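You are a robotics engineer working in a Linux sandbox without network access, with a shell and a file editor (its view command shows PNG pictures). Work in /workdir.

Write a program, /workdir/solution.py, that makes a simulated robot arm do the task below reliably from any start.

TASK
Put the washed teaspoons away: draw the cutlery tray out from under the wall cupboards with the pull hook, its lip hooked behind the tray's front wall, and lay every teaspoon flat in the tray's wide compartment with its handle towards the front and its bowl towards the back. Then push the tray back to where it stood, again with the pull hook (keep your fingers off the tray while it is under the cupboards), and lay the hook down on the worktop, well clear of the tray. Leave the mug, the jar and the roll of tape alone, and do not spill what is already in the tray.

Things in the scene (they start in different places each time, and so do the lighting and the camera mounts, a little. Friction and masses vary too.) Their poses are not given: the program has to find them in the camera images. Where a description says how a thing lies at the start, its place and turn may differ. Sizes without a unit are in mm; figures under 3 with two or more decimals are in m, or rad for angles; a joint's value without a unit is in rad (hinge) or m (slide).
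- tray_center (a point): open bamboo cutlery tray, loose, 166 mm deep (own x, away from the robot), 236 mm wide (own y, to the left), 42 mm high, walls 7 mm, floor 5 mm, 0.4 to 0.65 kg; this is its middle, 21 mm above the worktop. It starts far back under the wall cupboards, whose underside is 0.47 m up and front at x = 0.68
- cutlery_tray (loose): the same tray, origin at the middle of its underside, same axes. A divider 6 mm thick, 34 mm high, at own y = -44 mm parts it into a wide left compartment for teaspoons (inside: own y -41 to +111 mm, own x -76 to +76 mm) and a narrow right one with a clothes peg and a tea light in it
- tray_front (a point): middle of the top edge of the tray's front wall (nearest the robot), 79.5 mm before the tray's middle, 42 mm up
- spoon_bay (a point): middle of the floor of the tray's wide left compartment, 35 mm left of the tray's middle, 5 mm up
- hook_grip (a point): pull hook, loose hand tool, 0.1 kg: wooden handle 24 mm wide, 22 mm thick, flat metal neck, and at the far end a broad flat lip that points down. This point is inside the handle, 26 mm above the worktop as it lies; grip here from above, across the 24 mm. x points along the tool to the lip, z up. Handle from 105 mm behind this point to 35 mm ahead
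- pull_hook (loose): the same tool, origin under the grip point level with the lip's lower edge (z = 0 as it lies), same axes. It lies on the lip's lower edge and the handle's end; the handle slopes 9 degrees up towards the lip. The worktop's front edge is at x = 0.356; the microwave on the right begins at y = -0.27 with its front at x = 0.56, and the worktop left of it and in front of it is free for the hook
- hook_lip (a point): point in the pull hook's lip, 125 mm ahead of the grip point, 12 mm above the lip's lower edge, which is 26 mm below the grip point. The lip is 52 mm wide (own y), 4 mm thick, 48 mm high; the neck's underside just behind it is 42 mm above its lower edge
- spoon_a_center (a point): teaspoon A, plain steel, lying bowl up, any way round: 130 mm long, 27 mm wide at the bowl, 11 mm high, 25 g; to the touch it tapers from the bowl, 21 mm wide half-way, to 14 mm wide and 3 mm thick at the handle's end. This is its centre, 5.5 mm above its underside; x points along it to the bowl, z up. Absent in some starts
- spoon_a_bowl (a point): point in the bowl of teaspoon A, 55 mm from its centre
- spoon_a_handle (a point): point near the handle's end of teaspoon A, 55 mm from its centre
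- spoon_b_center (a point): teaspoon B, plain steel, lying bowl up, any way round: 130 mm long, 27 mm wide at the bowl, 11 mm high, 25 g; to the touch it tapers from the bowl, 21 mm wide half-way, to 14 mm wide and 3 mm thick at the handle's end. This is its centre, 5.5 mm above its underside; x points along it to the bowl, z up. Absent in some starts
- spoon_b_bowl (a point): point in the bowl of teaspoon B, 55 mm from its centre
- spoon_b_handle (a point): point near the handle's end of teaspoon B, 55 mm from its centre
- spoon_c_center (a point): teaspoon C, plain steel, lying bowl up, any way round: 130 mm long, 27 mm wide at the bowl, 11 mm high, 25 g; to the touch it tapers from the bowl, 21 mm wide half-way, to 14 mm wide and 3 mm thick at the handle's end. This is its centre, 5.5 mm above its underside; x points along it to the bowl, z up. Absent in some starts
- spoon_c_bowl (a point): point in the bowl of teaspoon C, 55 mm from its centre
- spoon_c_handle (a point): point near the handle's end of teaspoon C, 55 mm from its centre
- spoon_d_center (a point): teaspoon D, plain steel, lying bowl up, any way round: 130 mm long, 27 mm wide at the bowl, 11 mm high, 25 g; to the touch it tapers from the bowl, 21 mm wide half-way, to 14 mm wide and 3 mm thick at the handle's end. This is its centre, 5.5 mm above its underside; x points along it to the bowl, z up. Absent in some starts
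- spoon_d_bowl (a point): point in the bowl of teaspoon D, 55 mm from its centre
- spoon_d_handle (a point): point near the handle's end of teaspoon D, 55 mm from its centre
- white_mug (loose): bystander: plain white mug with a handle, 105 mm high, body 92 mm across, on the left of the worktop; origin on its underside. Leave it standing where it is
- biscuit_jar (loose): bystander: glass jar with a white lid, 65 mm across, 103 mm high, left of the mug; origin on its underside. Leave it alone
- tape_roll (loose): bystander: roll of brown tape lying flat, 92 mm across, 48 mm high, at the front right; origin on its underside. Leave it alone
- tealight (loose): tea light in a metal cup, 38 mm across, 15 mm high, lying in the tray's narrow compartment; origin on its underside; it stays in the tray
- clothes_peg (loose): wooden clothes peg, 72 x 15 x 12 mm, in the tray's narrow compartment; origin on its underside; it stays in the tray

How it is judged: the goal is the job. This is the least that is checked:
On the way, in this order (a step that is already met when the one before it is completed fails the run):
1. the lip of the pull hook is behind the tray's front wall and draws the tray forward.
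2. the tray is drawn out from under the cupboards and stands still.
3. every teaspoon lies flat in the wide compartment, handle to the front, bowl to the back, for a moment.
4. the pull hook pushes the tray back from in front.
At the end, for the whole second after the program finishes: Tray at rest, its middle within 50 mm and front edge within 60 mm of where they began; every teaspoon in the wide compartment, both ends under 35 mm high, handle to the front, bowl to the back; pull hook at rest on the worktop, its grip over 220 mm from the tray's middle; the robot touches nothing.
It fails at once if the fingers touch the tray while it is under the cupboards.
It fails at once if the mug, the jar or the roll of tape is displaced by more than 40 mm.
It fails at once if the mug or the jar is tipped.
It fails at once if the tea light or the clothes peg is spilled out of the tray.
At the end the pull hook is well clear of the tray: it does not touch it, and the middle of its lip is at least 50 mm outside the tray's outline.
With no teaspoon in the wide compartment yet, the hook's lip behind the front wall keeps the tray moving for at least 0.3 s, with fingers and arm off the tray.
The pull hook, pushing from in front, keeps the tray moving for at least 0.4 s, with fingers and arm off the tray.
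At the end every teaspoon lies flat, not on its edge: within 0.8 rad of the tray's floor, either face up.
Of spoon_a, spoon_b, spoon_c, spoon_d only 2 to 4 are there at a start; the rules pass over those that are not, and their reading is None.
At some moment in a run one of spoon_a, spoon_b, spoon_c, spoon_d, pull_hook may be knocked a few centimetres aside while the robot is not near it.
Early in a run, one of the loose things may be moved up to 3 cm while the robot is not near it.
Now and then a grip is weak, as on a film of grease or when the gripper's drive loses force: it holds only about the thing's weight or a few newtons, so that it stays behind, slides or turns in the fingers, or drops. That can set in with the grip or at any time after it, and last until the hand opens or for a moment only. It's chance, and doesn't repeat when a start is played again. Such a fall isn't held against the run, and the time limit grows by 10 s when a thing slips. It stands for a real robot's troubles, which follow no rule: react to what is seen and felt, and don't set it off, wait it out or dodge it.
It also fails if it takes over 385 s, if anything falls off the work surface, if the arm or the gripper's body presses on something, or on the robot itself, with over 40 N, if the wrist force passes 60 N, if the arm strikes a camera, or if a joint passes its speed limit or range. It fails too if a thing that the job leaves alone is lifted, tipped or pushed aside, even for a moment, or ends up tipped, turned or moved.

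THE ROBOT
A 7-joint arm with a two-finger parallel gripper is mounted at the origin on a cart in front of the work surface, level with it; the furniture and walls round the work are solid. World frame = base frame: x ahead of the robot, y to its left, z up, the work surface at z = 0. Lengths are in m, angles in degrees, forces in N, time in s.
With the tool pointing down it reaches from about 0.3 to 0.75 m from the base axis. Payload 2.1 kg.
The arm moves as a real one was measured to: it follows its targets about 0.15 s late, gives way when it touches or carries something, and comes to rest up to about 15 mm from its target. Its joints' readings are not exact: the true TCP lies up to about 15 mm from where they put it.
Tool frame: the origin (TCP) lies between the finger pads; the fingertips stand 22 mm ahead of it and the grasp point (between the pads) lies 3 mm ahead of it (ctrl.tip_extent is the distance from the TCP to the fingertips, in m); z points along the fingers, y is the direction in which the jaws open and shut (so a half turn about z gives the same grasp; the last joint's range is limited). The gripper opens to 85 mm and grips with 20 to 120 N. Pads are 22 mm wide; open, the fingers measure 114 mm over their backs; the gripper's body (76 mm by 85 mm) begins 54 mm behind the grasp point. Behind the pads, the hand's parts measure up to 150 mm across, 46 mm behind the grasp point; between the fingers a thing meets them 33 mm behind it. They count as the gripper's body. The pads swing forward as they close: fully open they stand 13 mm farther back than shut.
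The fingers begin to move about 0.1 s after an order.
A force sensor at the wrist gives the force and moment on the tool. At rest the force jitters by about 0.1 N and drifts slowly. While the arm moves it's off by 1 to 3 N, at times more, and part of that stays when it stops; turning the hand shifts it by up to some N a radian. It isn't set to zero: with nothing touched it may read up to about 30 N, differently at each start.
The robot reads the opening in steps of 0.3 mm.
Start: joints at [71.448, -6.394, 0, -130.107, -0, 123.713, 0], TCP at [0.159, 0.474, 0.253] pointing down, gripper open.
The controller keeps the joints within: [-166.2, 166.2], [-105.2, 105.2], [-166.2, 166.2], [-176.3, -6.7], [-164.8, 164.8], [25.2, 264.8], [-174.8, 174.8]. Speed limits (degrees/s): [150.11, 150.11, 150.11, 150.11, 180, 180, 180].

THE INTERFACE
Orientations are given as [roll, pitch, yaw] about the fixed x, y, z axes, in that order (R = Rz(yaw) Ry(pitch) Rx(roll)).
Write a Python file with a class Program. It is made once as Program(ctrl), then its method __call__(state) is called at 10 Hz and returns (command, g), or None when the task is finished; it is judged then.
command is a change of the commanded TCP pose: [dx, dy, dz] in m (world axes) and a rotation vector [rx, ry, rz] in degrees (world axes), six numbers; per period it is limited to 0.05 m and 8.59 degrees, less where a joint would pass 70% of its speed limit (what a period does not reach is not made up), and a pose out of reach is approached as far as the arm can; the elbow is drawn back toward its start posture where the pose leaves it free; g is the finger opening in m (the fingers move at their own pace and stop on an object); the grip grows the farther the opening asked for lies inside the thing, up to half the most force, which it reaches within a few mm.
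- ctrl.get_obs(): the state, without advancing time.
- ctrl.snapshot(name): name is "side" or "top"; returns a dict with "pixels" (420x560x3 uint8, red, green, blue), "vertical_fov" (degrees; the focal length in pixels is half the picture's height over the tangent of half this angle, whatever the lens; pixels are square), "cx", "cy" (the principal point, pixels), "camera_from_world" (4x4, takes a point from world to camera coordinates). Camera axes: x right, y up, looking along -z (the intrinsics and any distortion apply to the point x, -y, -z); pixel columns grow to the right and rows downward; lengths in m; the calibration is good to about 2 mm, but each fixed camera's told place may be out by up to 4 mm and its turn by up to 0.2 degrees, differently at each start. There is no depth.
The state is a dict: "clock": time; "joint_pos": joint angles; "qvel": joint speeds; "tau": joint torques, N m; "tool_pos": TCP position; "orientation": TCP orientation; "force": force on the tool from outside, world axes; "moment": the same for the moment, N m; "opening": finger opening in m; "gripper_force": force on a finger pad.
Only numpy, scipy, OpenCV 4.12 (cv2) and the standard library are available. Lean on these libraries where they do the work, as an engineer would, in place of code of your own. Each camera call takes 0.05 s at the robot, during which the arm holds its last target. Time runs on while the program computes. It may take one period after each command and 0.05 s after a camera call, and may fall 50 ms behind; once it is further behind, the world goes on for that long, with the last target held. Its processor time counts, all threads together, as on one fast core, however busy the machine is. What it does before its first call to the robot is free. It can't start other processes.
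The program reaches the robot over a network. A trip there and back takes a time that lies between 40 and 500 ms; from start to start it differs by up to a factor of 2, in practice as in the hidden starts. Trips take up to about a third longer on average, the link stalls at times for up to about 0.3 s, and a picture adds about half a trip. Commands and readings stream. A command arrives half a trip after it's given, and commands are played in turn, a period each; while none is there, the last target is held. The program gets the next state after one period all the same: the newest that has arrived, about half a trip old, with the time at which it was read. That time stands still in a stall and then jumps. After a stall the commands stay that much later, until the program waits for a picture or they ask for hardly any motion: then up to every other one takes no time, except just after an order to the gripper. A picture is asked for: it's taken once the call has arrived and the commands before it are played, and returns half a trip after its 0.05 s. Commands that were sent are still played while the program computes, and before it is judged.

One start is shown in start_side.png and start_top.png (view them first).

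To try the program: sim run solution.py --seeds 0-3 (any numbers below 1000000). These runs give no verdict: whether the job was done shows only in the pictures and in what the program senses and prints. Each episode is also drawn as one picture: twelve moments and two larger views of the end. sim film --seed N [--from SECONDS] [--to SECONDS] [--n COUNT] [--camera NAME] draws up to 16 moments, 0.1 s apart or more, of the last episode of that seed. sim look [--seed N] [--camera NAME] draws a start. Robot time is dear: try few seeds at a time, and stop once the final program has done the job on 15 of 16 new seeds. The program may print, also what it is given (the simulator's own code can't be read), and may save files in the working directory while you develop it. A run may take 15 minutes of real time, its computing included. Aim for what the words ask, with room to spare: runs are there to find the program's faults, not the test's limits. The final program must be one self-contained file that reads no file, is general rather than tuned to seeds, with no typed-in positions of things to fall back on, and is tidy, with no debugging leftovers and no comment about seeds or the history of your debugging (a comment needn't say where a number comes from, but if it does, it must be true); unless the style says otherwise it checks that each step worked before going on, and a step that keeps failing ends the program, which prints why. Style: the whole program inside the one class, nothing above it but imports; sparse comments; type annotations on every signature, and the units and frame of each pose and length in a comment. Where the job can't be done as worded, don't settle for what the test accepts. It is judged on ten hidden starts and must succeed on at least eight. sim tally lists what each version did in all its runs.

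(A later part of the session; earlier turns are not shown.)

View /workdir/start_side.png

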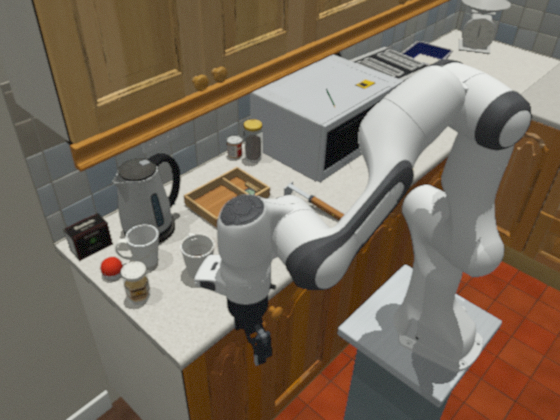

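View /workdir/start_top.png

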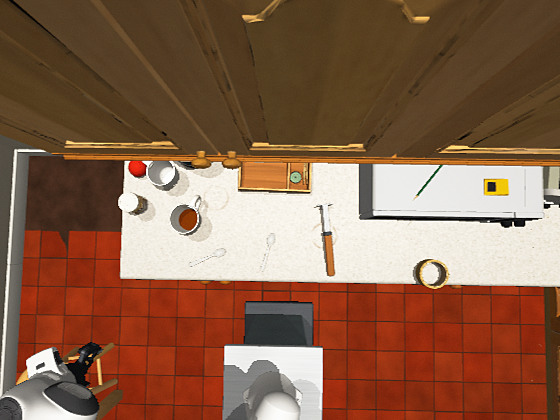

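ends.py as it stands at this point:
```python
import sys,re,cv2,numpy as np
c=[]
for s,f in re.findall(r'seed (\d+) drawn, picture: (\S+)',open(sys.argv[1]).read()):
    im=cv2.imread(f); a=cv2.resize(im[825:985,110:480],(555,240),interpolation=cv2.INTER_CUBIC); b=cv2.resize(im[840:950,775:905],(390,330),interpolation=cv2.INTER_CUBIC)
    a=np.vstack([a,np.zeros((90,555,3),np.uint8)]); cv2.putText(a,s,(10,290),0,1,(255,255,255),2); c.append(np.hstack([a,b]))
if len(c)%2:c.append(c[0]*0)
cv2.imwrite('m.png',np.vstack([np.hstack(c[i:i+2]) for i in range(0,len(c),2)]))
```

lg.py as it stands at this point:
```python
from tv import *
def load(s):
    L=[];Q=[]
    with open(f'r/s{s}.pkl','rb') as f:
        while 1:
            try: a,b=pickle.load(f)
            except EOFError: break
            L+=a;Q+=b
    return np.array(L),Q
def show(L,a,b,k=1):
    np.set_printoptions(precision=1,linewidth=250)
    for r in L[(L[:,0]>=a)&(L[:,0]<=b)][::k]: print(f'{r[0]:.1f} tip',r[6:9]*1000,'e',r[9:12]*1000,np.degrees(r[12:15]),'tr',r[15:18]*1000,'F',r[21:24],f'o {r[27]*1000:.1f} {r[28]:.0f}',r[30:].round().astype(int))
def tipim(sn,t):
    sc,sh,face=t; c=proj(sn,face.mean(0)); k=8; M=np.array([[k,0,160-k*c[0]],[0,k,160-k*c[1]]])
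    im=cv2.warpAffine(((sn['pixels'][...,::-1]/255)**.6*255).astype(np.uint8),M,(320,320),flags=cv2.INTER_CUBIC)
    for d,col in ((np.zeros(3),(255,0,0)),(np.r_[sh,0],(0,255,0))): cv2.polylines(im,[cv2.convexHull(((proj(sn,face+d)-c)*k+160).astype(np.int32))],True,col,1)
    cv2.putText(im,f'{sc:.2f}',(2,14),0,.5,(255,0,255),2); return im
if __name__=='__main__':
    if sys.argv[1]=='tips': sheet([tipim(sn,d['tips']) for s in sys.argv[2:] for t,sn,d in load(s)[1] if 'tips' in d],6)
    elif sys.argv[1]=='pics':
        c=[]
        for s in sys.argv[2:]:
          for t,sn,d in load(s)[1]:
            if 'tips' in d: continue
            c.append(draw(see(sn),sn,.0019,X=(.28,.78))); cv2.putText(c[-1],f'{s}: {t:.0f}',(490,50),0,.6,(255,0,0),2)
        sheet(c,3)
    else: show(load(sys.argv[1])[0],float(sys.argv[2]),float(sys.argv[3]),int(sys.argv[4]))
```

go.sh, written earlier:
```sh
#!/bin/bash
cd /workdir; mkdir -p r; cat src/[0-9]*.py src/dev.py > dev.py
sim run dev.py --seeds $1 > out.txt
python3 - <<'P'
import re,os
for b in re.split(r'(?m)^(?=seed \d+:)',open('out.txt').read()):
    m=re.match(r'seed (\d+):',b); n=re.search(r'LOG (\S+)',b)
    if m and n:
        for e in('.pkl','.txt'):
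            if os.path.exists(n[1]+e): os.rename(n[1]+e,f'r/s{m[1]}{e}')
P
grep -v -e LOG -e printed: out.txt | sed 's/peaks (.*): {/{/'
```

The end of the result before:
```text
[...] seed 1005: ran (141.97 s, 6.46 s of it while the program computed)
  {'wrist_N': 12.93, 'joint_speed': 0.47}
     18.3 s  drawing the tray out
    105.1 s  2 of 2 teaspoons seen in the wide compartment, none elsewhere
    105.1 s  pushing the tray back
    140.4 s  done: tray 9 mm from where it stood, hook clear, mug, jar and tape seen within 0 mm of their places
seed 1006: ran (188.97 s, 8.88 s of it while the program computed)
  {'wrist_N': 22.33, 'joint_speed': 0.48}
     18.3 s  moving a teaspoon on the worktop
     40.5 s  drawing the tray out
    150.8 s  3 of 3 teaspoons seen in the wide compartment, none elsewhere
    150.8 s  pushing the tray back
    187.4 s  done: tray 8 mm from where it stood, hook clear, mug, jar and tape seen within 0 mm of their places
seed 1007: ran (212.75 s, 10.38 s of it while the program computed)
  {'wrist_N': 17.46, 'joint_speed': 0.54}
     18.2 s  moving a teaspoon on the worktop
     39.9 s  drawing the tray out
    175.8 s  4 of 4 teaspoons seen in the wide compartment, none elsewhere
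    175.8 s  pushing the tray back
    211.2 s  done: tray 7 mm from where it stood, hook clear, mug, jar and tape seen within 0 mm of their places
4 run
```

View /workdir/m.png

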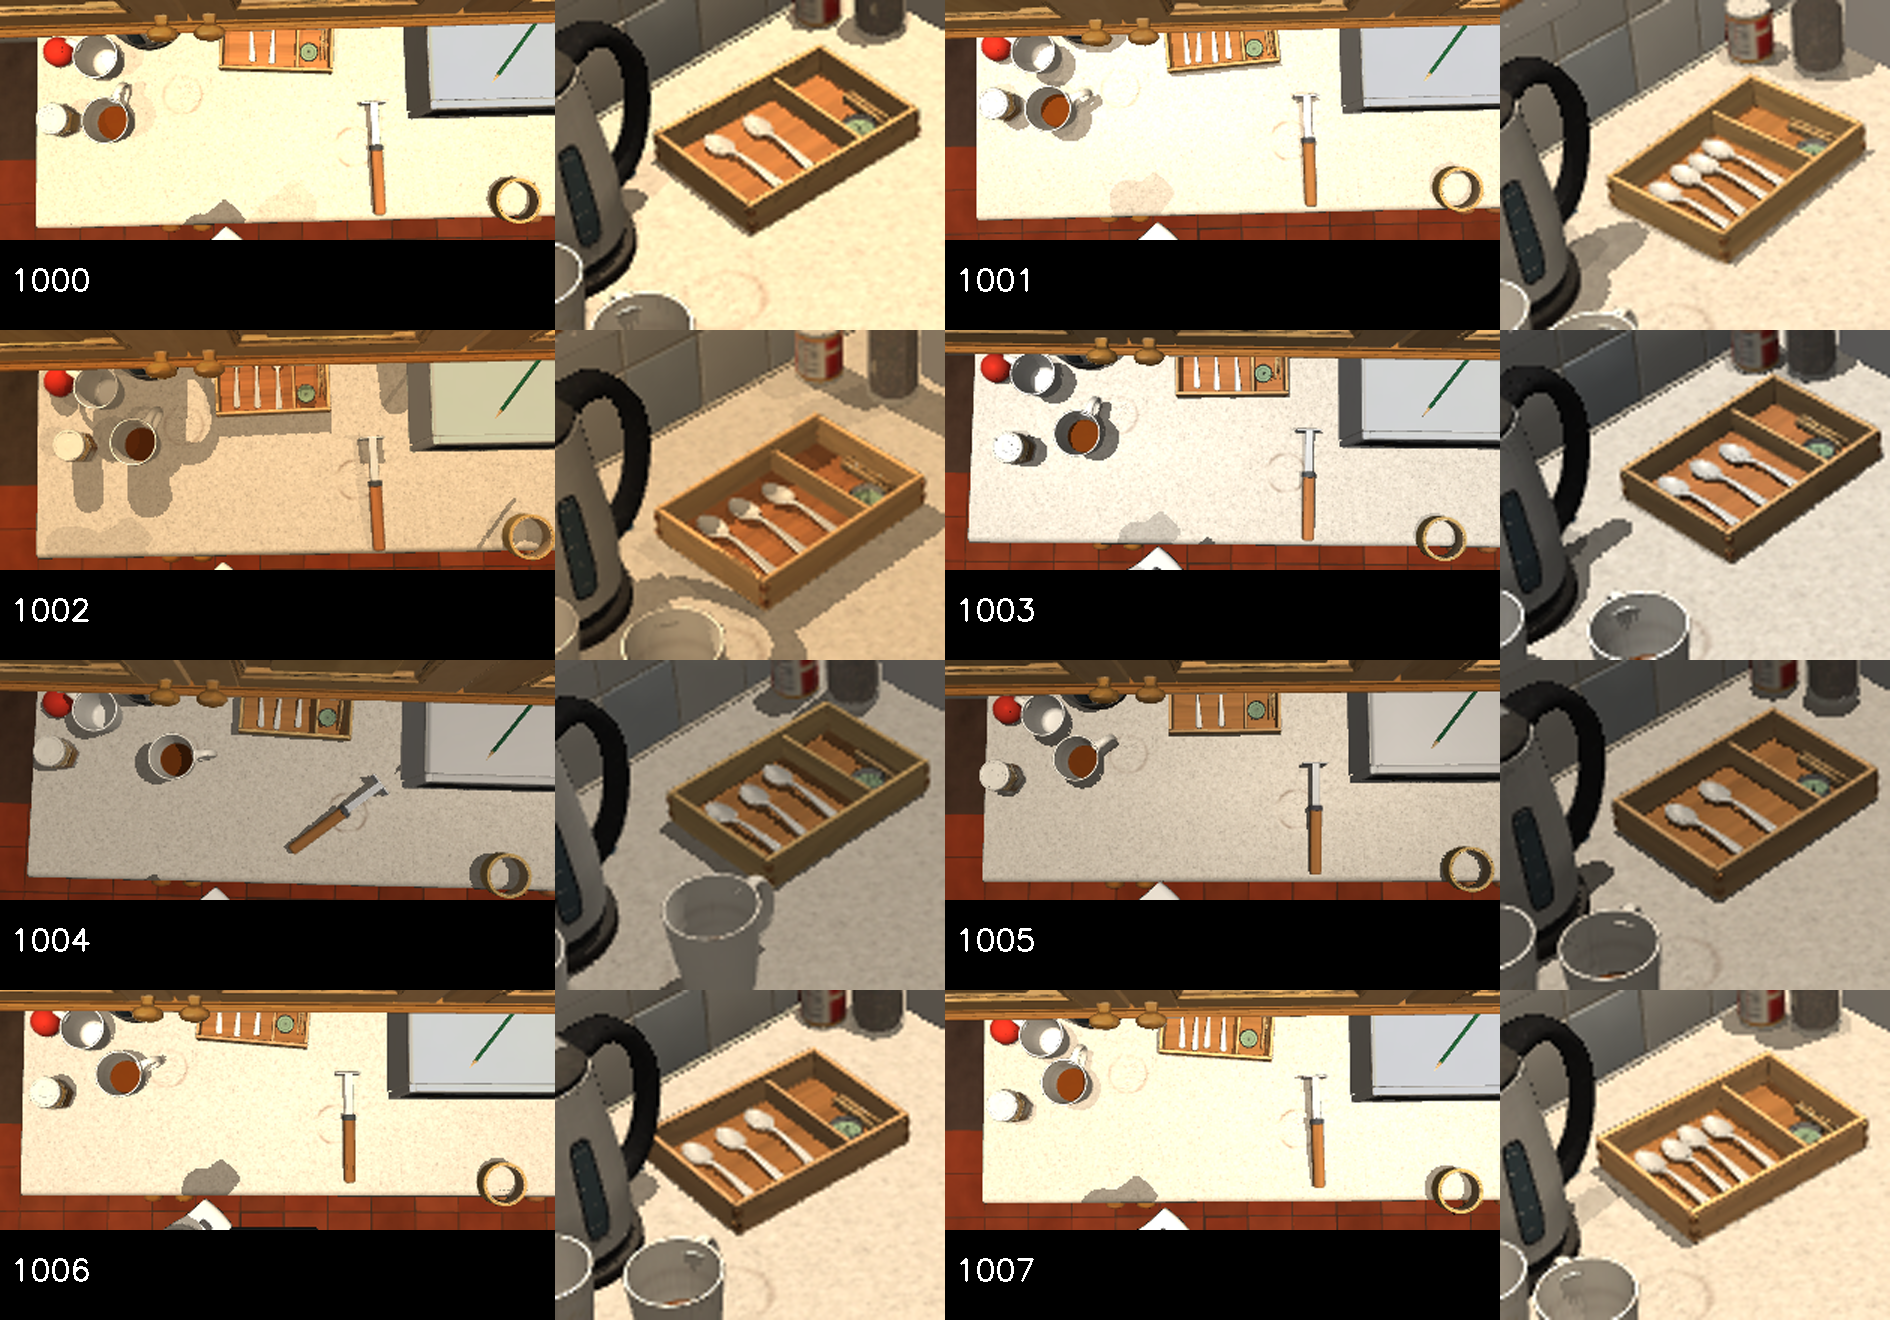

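```bash
cd /workdir; (sim run solution.py --seeds 1008-1011; sim run solution.py --seeds 1012-1015) > v2.txt; grep -v -e drawn -e printed: -e 's  laying' v2.txt | sed 's/peaks (.*): {/{/'; python3 ends.py v2.txt; awk '/^seed .*:.*ran/{s=$2} /s  laying/{n[s]++} END{for(k in n) printf "%s%d ",k,n[k]}' v1.txt v2.txt; echo; sim tally | tail -15
```

View /workdir/m.png

```text
seed 1008: ran (157.02 s, 7.47 s of it while the program computed)
  {'wrist_N': 13.56, 'joint_speed': 0.47}
     18.1 s  drawing the tray out
    105.3 s  2 of 2 teaspoons seen in the wide compartment, none elsewhere
    105.3 s  pushing the tray back
    115.4 s  mishap: it slipped from the fingers
    121.1 s  pushing the tray back
    155.4 s  done: tray 6 mm from where it stood, hook clear, mug, jar and tape seen within 3 mm of their places
seed 1009: ran (231.88 s, 9.68 s of it while the program computed)
  {'wrist_N': 18.1, 'joint_speed': 0.51}
     18.0 s  moving a teaspoon on the worktop
     39.0 s  moving a teaspoon on the worktop
     60.8 s  drawing the tray out
    193.4 s  4 of 4 teaspoons seen in the wide compartment, none elsewhere
    193.4 s  pushing the tray back
    230.3 s  done: tray 4 mm from where it stood, hook clear, mug, jar and tape seen within 0 mm of their places
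seed 1010: ran (72.55 s, 7.52 s of it while the program computed)
  {'wrist_N': 12.43, 'joint_speed': 0.47}
     18.2 s  drawing the tray out
     52.6 s  moving the hook clear of the tray
     52.6 s  mishap: the hook is not to be seen
     58.1 s  moving the hook clear of the tray
     58.1 s  mishap: the hook is not to be seen
     62.5 s  moving the hook clear of the tray
     62.5 s  mishap: the hook is not to be seen
     66.8 s  moving the hook clear of the tray
     66.8 s  mishap: the hook is not to be seen
     71.1 s  giving up: the hook could not be laid down clear of the tray
seed 1011: ran (213.35 s, 7.36 s of it while the program computed)
  {'wrist_N': 18.26, 'joint_speed': 0.59}
     17.7 s  moving a teaspoon on the worktop
     40.1 s  drawing the tray out
    174.2 s  4 of 4 teaspoons seen in the wide compartment, none elsewhere
    174.2 s  pushing the tray back
    211.8 s  done: tray 5 mm from where it stood, hook clear, mug, jar and tape seen within 0 mm of their places
4 run
seed 1012: ran (187.91 s, 8.72 s of it while the program computed)
  {'wrist_N': 17.56, 'joint_speed': 0.58}
     18.1 s  moving a teaspoon on the worktop
     40.3 s  drawing the tray out
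    150.3 s  3 of 3 teaspoons seen in the wide compartment, none elsewhere
    150.3 s  pushing the tray back
    186.4 s  done: tray 5 mm from where it stood, hook clear, mug, jar and tape seen within 0 mm of their places
seed 1013: ran (346.41 s, 22.02 s of it while the program computed)
  {'wrist_N': 15.88, 'joint_speed': 0.58}
     18.3 s  moving a teaspoon on the worktop
     39.2 s  drawing the tray out
    127.3 s  moving a teaspoon on the worktop
    138.3 s  mishap: the thing in the fingers is too heavy
    147.0 s  moving a teaspoon on the worktop
    158.2 s  mishap: the thing in the fingers is too heavy
    166.8 s  moving a teaspoon on the worktop
    178.2 s  mishap: the thing in the fingers is too heavy
    186.8 s  moving a teaspoon on the worktop
    197.8 s  mishap: the thing in the fingers is too heavy
    206.4 s  moving a teaspoon on the worktop
    217.6 s  mishap: the thing in the fingers is too heavy
    225.9 s  moving a teaspoon on the worktop
    237.1 s  mishap: the thing in the fingers is too heavy
    245.4 s  moving a teaspoon on the worktop
    256.5 s  mishap: the thing in the fingers is too heavy
    289.1 s  moving a teaspoon on the worktop
    300.0 s  mishap: the thing in the fingers is too heavy
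    308.4 s  moving a teaspoon on the worktop
    319.1 s  mishap: the thing in the fingers is too heavy
    336.1 s  mishap: the fingers closed on nothing
    344.8 s  giving up: not every teaspoon would lie in the tray
seed 1014: ran (158.37 s, 8.23 s of it while the program computed)
  {'wrist_N': 14.19, 'joint_speed': 0.47}
     18.0 s  moving a teaspoon on the worktop
     39.1 s  drawing the tray out
    122.7 s  2 of 2 teaspoons seen in the wide compartment, none elsewhere
    122.7 s  pushing the tray back
    156.9 s  done: tray 4 mm from where it stood, hook clear, mug, jar and tape seen within 0 mm of their places
seed 1015: ran (210.03 s, 10.14 s of it while the program computed)
  {'wrist_N': 14.49, 'joint_speed': 0.55}
     17.5 s  moving a teaspoon on the worktop
     40.4 s  drawing the tray out
    174.4 s  4 of 4 teaspoons seen in the wide compartment, none elsewhere
    174.4 s  pushing the tray back
    208.5 s  done: tray 4 mm from where it stood, hook clear, mug, jar and tape seen within 0 mm of their places
4 run
1000:2 1001:4 1002:3 1003:3 1004:3 1005:2 1011:4 1006:3 1012:3 1007:4 1013:4 1008:2 1014:2 1009:4 1015:4 
version 1, probe0.py: 6 runs, on seeds 0-5; peak wrist force 0 N, highest fall 0 mm, largest shift of a thing to be left alone 0 mm
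version 2, probe1.py: 1 runs, on seeds 0; peak wrist force 51 N, highest fall 0 mm, largest shift of a thing to be left alone 0 mm
version 3, dev.py: 1 runs, on seeds 0; peak wrist force 4 N, highest fall 0 mm, largest shift of a thing to be left alone 0 mm
version 4, dev.py: 1 runs, on seeds 0; peak wrist force 16 N, highest fall 2 mm, largest shift of a thing to be left alone 11 mm
version 5, dev.py: 4 runs, on seeds 1,4,12,16; peak wrist force 17 N, highest fall 2 mm, largest shift of a thing to be left alone 14 mm
version 6, dev.py: 8 runs, on seeds 15,20,23,29,33,42,77,106; peak wrist force 20 N, highest fall 2 mm, largest shift of a thing to be left alone 225 mm
version 7, dev.py: 4 runs, on seeds 36,77,98,114; peak wrist force 19 N, highest fall 3 mm, largest shift of a thing to be left alone 48 mm
version 8, dev.py: 4 runs, on seeds 3,6,13,28; peak wrist force 27 N, highest fall 58 mm, largest shift of a thing to be left alone 485 mm
version 9, dev.py: 4 runs, on seeds 6-7,19,22; peak wrist force 19 N, highest fall 77 mm, largest shift of a thing to be left alone 160 mm
version 10, dev.py: 3 runs, on seeds 14,22,98; peak wrist force 20 N, highest fall 2 mm, largest shift of a thing to be left alone 29 mm
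version 11, dev.py: 1 runs, on seeds 6; peak wrist force 30 N, highest fall 59 mm, largest shift of a thing to be left alone 3 mm
version 12, solution.py as it stands: 16 runs, on seeds 1000-1015; peak wrist force 22 N, highest fall 13 mm, largest shift of a thing to be left alone 191 mm
```

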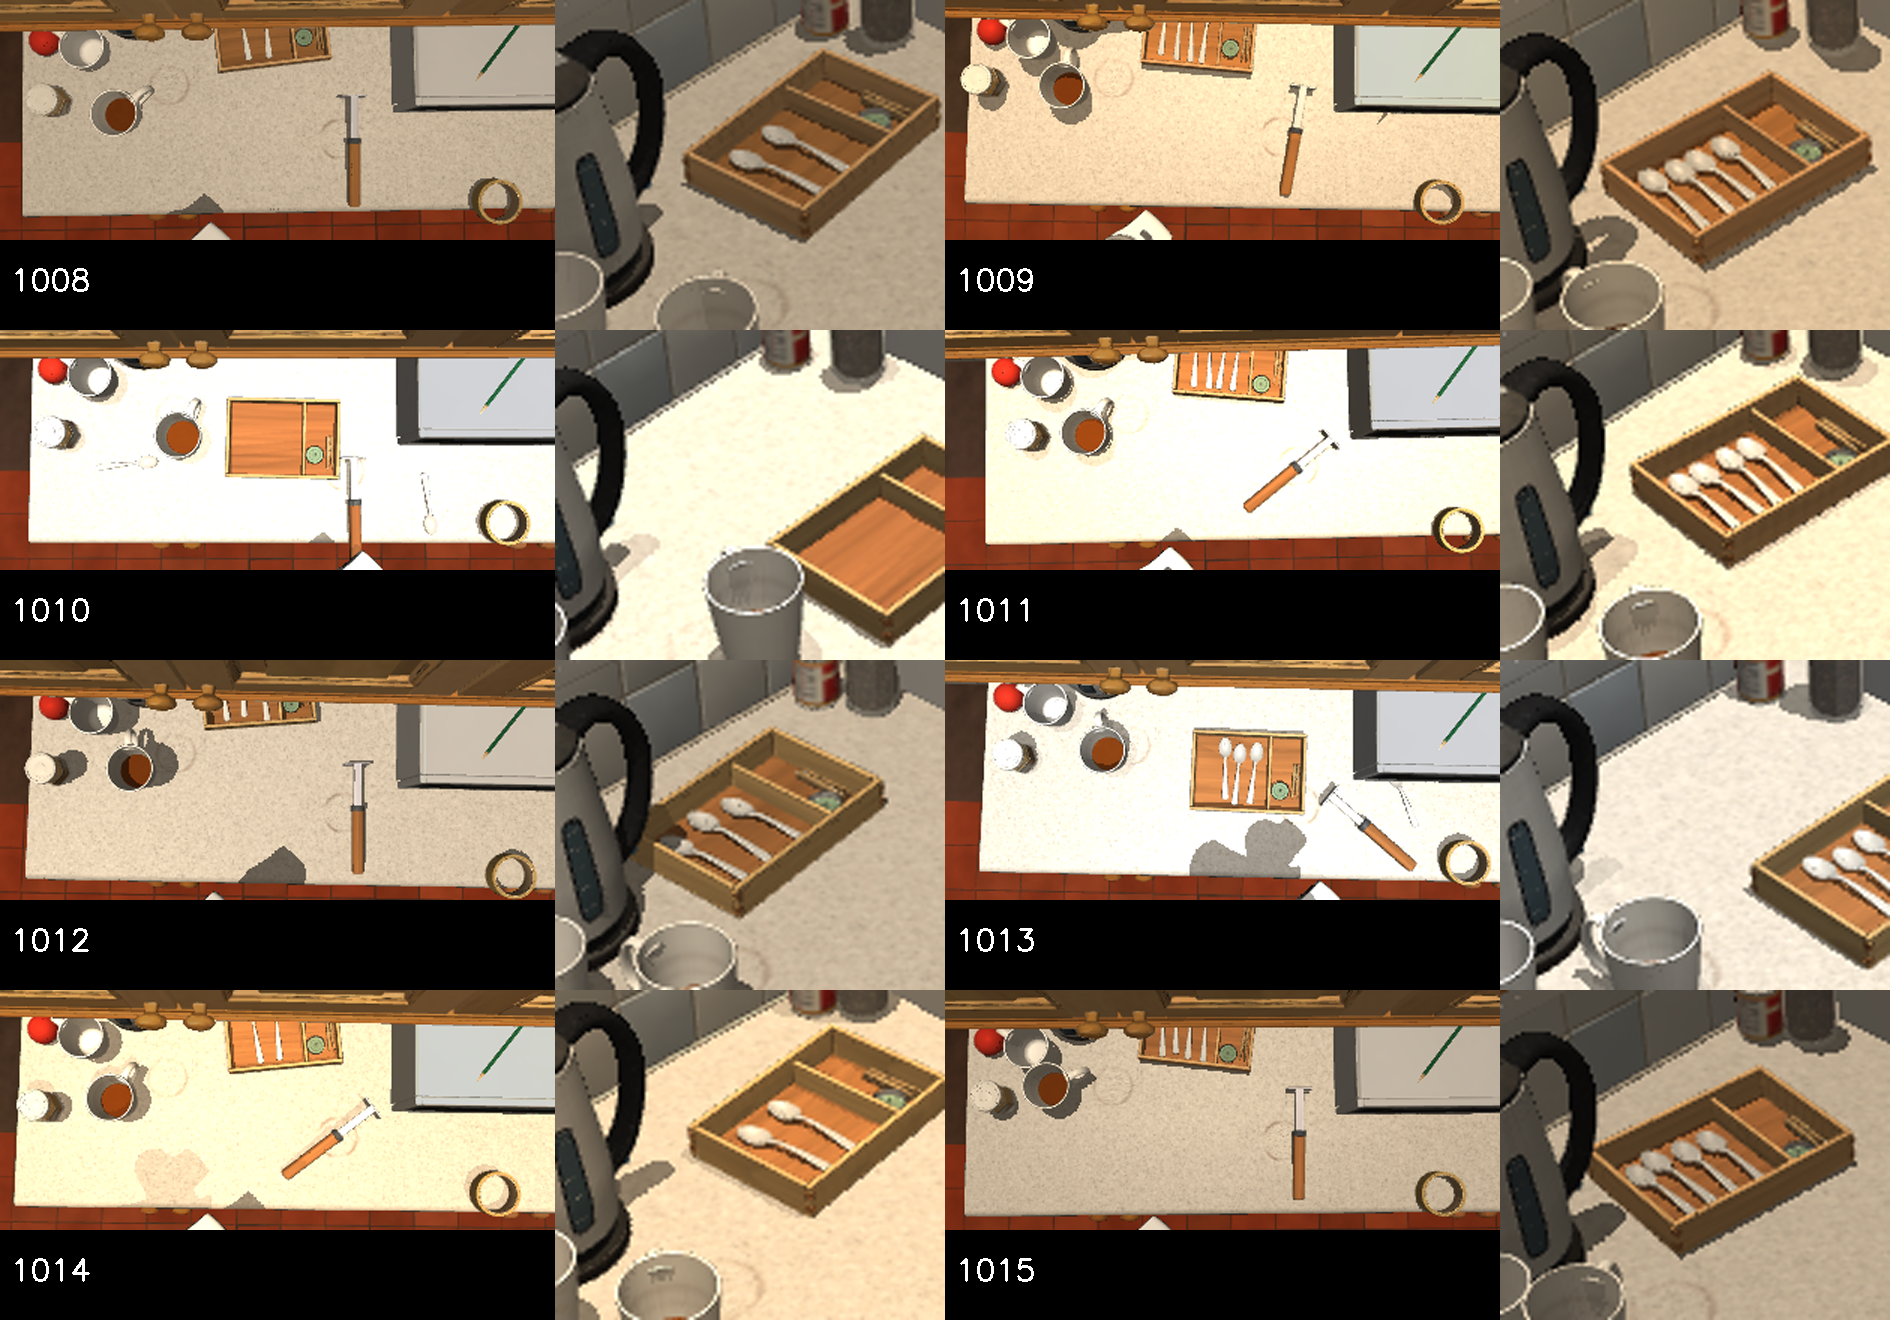

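```bash
cd /workdir; cat > src/stop.py <<'E'
Logged = Program
class Program(Logged):
    n=0
    def say(s,t):
        super().say(t); s.n+='mishap' in t
        if s.n==2 and 'mishap' in t: raise s.Failure('probe ends')
E
./go.sh 1010,1013 src/stop.py | tail -22; cut -c1-220 r/s1010.txt | tail -8;  awk '$1>68' r/s1013.txt| cut -c1-220 ; python3 lg.py 1013 131 141 4; sed -i 's/P.dbg.*for k in (0,1,3)\])/0])/' tv.py;  python3 lg.py pics 1010 1013
```

View /workdir/m.png

```text
     52.8 s  moving the hook clear of the tray
     52.8 s  mishap: the hook is not to be seen
     58.4 s  moving the hook clear of the tray
     58.4 s  mishap: the hook is not to be seen
     58.4 s  giving up: probe ends
seed 1013: ran (249.68 s, 14.37 s of it while the program computed)
  {'wrist_N': 13.75, 'joint_speed': 0.57}
     18.4 s  moving a teaspoon on the worktop
     39.5 s  drawing the tray out
     76.4 s  laying a teaspoon in the tray
    101.7 s  laying a teaspoon in the tray
    125.3 s  moving a teaspoon on the worktop
    136.4 s  mishap: the thing in the fingers is too heavy
    144.4 s  laying a teaspoon in the tray
    170.0 s  sliding a teaspoon into the open
    189.1 s  laying a teaspoon in the tray
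    213.0 s  4 of 4 teaspoons seen in the wide compartment, none elsewhere
    213.0 s  pushing the tray back
    248.1 s  done: tray 4 mm from where it stood, hook clear, mug, jar and tape seen within 0 mm of their places
seed 1010 drawn, picture: /workdir/pics/film_55_1010.png
seed 1013 drawn, picture: /workdir/pics/film_55_1013.png
2 run
  51.1 tray [574, -30, -1] hook None spoons [[436, -335, -174], [520, 300, -84], [467, -172, -168]] IN [] B [576, 180, 582, 432, 399, -495]
  52.8 ## moving the hook clear of the tray
  52.8 ## mishap: the hook is not to be seen
  54.0 jaws 52.9 F 0 tip [299.4 118.9 149.5] err [-0.4  3.5  1.1] [ 0.7 -0.  -1.3] f [ 0.1  0.1 -0.1]
  56.6 tray [574, -30, -1] hook None spoons [[436, -335, -174], [521, 300, -84], [467, -171, -168]] IN [] B [576, 180, 582, 432, 399, -495]
  58.4 ## moving the hook clear of the tray
  58.4 ## mishap: the hook is not to be seen
  58.4 ## giving up: probe ends
  70.9 jaws 53.2 F 0 tip [ 452.8 -317.     5.9] err [-0.3  0.5  0. ] [ 0.2 -0.   0.4] f [-0. -0.  1.]
  75.1 tray [576, -51, -1] hook [449, -318, 51] spoons [[527, 399, 113], [506, 166, -65], [415, 121, 91], [520, -382, 29]] IN [] B [606, 240, 597, 423, 396, -504]
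  76.4 ## laying a teaspoon in the tray
  83.5 touch miss [0.1] corr [-5.3  5.1 -2.8]
  85.2 jaws 18.6 F 59 tip [416.7 125.7   0.1] err [1.2 0.7 4.9] [0.2 0.2 0.1] f [0.2 0.3 0.9]
  86.7 slot [ 1. -8.] grip [5.  0.  0.1 0.  0. ]
  96.6 jaws 27.8 F 0 tip [581.6 -59.1  10.7] err [ 0.1  0.1 -2.3] [ 0.  -0.1  0. ] f [ 0.3 -0.   0.1]
 100.3 tray [576, -51, -1] hook [449, -318, 51] spoons [[527, 400, 113], [506, 166, -65], [520, -382, 29]] IN [[0, -9, -1]] B [606, 240, 597, 423, 396, -504]
 101.7 ## laying a teaspoon in the tray
 108.6 touch miss [-0.3] corr [-5.7  7.  -3. ]
 110.9 jaws 21.4 F 58 tip [503.4 147.7   0.2] err [-1.3  0.2 10.1] [0.2 0.4 0.5] f [0.3 0.4 2.7]
 112.5 slot [ 1.  20.7] grip [16.   0.   0.2  0.   0. ]
 120.4 jaws 30.5 F 0 tip [597.4 -30.7   9.6] err [-3.  -0.2 -2.4] [-0.1  0.2 -0.2] f [-0.   0.1  0.2]
 123.9 tray [576, -51, -1] hook [449, -318, 51] spoons [[527, 399, 113], [520, -382, 29]] IN [[1, -13, -7], [-1, 23, -7]] B [606, 240, 597, 423, 396, -504]
 125.3 ## moving a teaspoon on the worktop
 133.2 touch miss [-1.] corr [ 3.5  7.3 -3.7]
 134.9 jaws 13.9 F 59 tip [ 490.2 -400.4    0.7] err [-0.3 -1.   4. ] [ 0.1 -0.  -0.2] f [-0.4 -0.4  1.8]
 136.4 ## mishap: the thing in the fingers is too heavy
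 138.7 jaws 13.9 F 0 tip [ 495.5 -402.8   28.4] err [-0.8  0.6  0. ] [ 0.4  0.1 -0.2] f [0.1 0.  0. ]
 143.0 tray [576, -51, -1] hook [449, -318, 51] spoons [[527, 400, 113], [533, -387, 54]] IN [[1, -13, -7], [-1, 23, -7]] B [606, 240, 597, 423, 396, -504]
 144.4 ## laying a teaspoon in the tray
 153.4 touch miss [-0.6] corr [-8.9  7.  -3.2]
 155.4 jaws 12.2 F 52 tip [532.8 371.3   2.8] err [-0.4 -0.5 10. ] [-0.1  0.   0.2] f [ 0.1 -0.3  3. ]
 156.9 slot [ 1.  49.3] grip [ -32.7    0.     2.8    0.  -200. ]
 165.3 jaws 21.4 F 0 tip [546.8  -0.7  13.3] err [-0.5 -0.4 -2.8] [-0.2  0.1  0.2] f [ 0.8 -0.4  0.5]
 168.6 tray [576, -51, -1] hook [449, -318, 51] spoons [[533, -387, 54]] IN [[1, -13, -7], [-1, 22, -4], [7, 49, 2]] B [606, 240, 597, 423, 396, -504]
 170.0 ## sliding a teaspoon into the open
 187.7 tray [576, -51, -1] hook [449, -318, 51] spoons [[486, -390, 25]] IN [[1, -13, -7], [-1, 22, -4], [7, 49, 2]] B [606, 240, 597, 423, 396, -504]
 189.1 ## laying a teaspoon in the tray
 196.5 touch miss [0.7] corr [ 3.   6.8 -3.6]
 198.0 jaws 17.3 F 58 tip [ 482.1 -393.6    2.2] err [ 0.4 -0.3  2.4] [ 0.1 -0.   0.1] f [ 0.3 -0.4 -0.2]
 199.5 slot [ 1. 78.] grip [  -5.2    0.     2.2    0.  -200. ]
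 208.1 jaws 26.4 F 0 tip [574.3  27.   12.5] err [ 0.9 -0.4 -2.9] [-0.2  0.1 -0.1] f [-0.3 -0.3  0.3]
 211.5 tray [576, -51, -1] hook [449, -318, 51] spoons [] IN [[1, -13, -7], [1, 75, 1], [-1, 22, -4], [7, 48, 2]] B [606, 240, 597, 423, 396, -504]
 213.0 ## 4 of 4 teaspoons seen in the wide compartment, none elsewhere
 213.0 ## pushing the tray back
 220.0 touch miss [0.8] corr [ 1.8  6.3 -3.5]
 221.8 jaws 23.4 F 59 tip [ 447.8 -315.9    4.6] err [ 1.3  0.2 12.9] [ 0.3 -0.5  0.4] f [ 0.4 -0.3  0.8]
 242.4 jaws 53.2 F 0 tip [ 478.4 -231.4    5.4] err [-1.4  0.1  0. ] [-0.2  0.3  0.4] f [-0.2  0.2  1.5]
 246.4 tray [763, -55, -2] hook [475, -231, 8] spoons [] IN [] B [606, 240, 597, 423, 396, -504]
 248.1 ## done: tray 4 mm from where it stood, hook clear, mug, jar and tape seen within 0 mm of their places
131.1 tip [ 490.4 -398.9   16.9] e [-0.6  0.4 -2.5] [-0.1  0.   0.2] tr [ 1.6  2.6 -0. ] F [0. 0. 0.] o 46.1 0 [ -36   34   -4 -108    3  141  109]
131.5 tip [ 491.5 -398.6   16.2] e [-1.7  0.  -7.8] [-0.3  0.3  0.5] tr [ 1.   2.8 -0. ] F [ 0.1 -0.3 -0.1] o 46.1 0 [ -37   34   -3 -108    3  142  109]
131.9 tip [ 491.7 -397.9   14. ] e [ -2.   -0.6 -11.6] [-0.4  0.4  0.6] tr [ 0.   2.6 -0. ] F [ 0.3 -0.3 -0.3] o 46.1 0 [ -37   34   -3 -108    3  142  110]
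132.3 tip [ 491.5 -397.3    7.3] e [ -1.7  -1.3 -11. ] [-0.5  0.4  0.6] tr [-0.8  2.1 -0. ] F [0.2 0.1 0.1] o 46.1 0 [ -38   35   -2 -108    3  143  110]
132.7 tip [ 490.7 -397.4    1.8] e [ -1.   -1.2 -11.4] [-0.4  0.3  0.3] tr [-1.5  1.5 -0. ] F [ 0.3 -0.1  0.2] o 46.1 0 [ -38   35   -2 -108    3  143  110]
133.1 tip [ 490.2 -397.7   -1.5] e [-0.4 -0.9  0. ] [-0.1  0.1  0.1] tr [-1.6  1.2 -0. ] F [-1.3  1.9  5.4] o 46.1 3 [ -38   36   -2 -108    2  144  110]
133.5 tip [ 490.  -397.5   -2.2] e [-0.3 -1.   2.8] [ 0.  -0.  -0.1] tr [-1.6  1.2 -0. ] F [-1.5  2.2  9.4] o 46.1 5 [ -38   36   -2 -108    2  144  110]
133.9 tip [ 490.1 -397.6   -1.9] e [-0.3 -1.   4. ] [ 0.1 -0.  -0.2] tr [-1.6  1.2 -0. ] F [-1.4  2.1  4.3] o 46.1 2 [ -38   36   -2 -108    2  144  110]
134.3 tip [ 490.1 -397.6   -1.8] e [-0.4 -1.   3.9] [ 0.1 -0.  -0.2] tr [-1.6  1.2 -0. ] F [-1.1  1.7  2.1] o 46.1 1 [ -38   35   -2 -108    2  144  110]
134.7 tip [ 490.2 -400.7    0.8] e [-0.4  2.1  1.3] [ 0.4  0.1 -0.2] tr [-1.6  1.2 -0. ] F [ 0.1 -0.5  0.1] o 13.9 58 [ -38   35   -2 -108    1  144  110]
135.1 tip [ 490.2 -400.4    0.7] e [-0.4  1.9  6.4] [ 0.4  0.1 -0.2] tr [-1.6  1.2 -0. ] F [-0.3 -0.6  1.9] o 13.9 59 [ -38   35   -2 -108    1  144  110]
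135.5 tip [ 490.2 -400.4    0.7] e [-0.4  1.9 31.4] [ 0.4  0.1 -0.2] tr [-1.6  1.2 -0. ] F [-0.3 -0.5  1.9] o 13.9 59 [ -38   35   -2 -108    1  144  110]
135.9 tip [ 490.9 -399.9   10.9] e [-1.1  1.3 31.2] [ 0.4  0.2 -0.3] tr [-1.6  1.2 -0. ] F [ 0.2 -0.7 -3.9] o 13.9 58 [ -38   34   -2 -108    1  143  110]
136.3 tip [ 486.8 -398.4   27.6] e [ 2.9 -0.2 14.5] [ 0.1 -0.5 -0.4] tr [-1.6  1.2 -0. ] F [-0.4 -0.1 -6.5] o 13.6 58 [ -38   32   -2 -109    1  140  111]
136.7 tip [ 485.6 -398.    29.5] e [ 4.1 -0.6 12.6] [ 0.1 -0.6 -0.4] tr [-1.6  1.2 -0. ] F [-0.7 -0.1 -6.1] o 13.6 58 [ -38   32   -2 -109    1  140  111]
137.1 tip [ 485.6 -398.    29.5] e [ 4.2 -0.6  6.6] [ 0.1 -0.6 -0.4] tr [-0.1  1.  -0. ] F [-0.5  0.1 -6. ] o 13.6 58 [ -38   32   -2 -109    1  140  111]
137.5 tip [ 485.6 -398.    29.4] e [ 4.2 -0.6 -1.3] [ 0.1 -0.6 -0.4] tr [ 1.9  0.7 -0. ] F [-1.   0.2 -6.1] o 13.6 58 [ -38   32   -2 -109    1  140  111]
137.9 tip [ 490.5 -399.2   32. ] e [-0.8  0.6  0. ] [ 0.4  0.1 -0.2] tr [ 2.9  0.7 -0. ] F [ 0.3 -0.1 -0.2] o 0.0 0 [ -39   32   -1 -109    1  141  111]
138.3 tip [ 490.9 -399.2   25.3] e [-1.2  0.6  6.7] [ 0.4  0.2 -0.1] tr [ 2.9  0.7 -0. ] F [-0. -0. -0.] o 0.0 0 [ -39   32   -1 -109    1  141  111]
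138.7 tip [ 495.5 -402.8   28.4] e [-5.7  4.2  4.2] [ 0.8  0.8 -0.1] tr [ 2.9  0.7 -0. ] F [0.1 0.  0. ] o 13.9 0 [ -39   32   -1 -108    1  142  111]
139.1 tip [ 495.5 -402.7   28.4] e [-5.8  4.1 23.2] [ 0.8  0.8 -0.1] tr [ 2.9  0.7 -0. ] F [-0.1 -0.  -0.3] o 13.9 0 [ -39   32   -1 -108    1  142  111]
139.4 tip [ 496.  -403.1   30.2] e [-6.3  4.5 39.3] [ 0.9  0.9 -0.1] tr [ 2.9  0.7 -0. ] F [-0.2 -0.5 -0.8] o 13.9 0 [ -39   32   -1 -108    1  142  111]
139.9 tip [ 494.7 -401.7   63. ] e [-5.2  3.6 21.7] [0.6 0.6 0.2] tr [ 2.9  0.7 -0. ] F [ 0.3  0.4 -0.2] o 13.9 0 [ -39   29   -1 -108    1  138  111]
140.3 tip [ 493.6 -400.8   66.2] e [-18.8  24.2  62. ] [ 0.5  0.6 11.9] tr [ 2.1  0.5 -0. ] F [ 0.5 -0.5 -0.7] o 13.9 0 [ -39   28   -1 -108    1  138  111]
140.7 tip [ 494.5 -397.   100.3] e [-53.1  69.4  34.8] [ 0.2  0.9 37.8] tr [ 1.1  0.2 -0. ] F [ 0.  -1.  -0.2] o 13.9 0 [ -39   25    0 -109    0  134  111]
```

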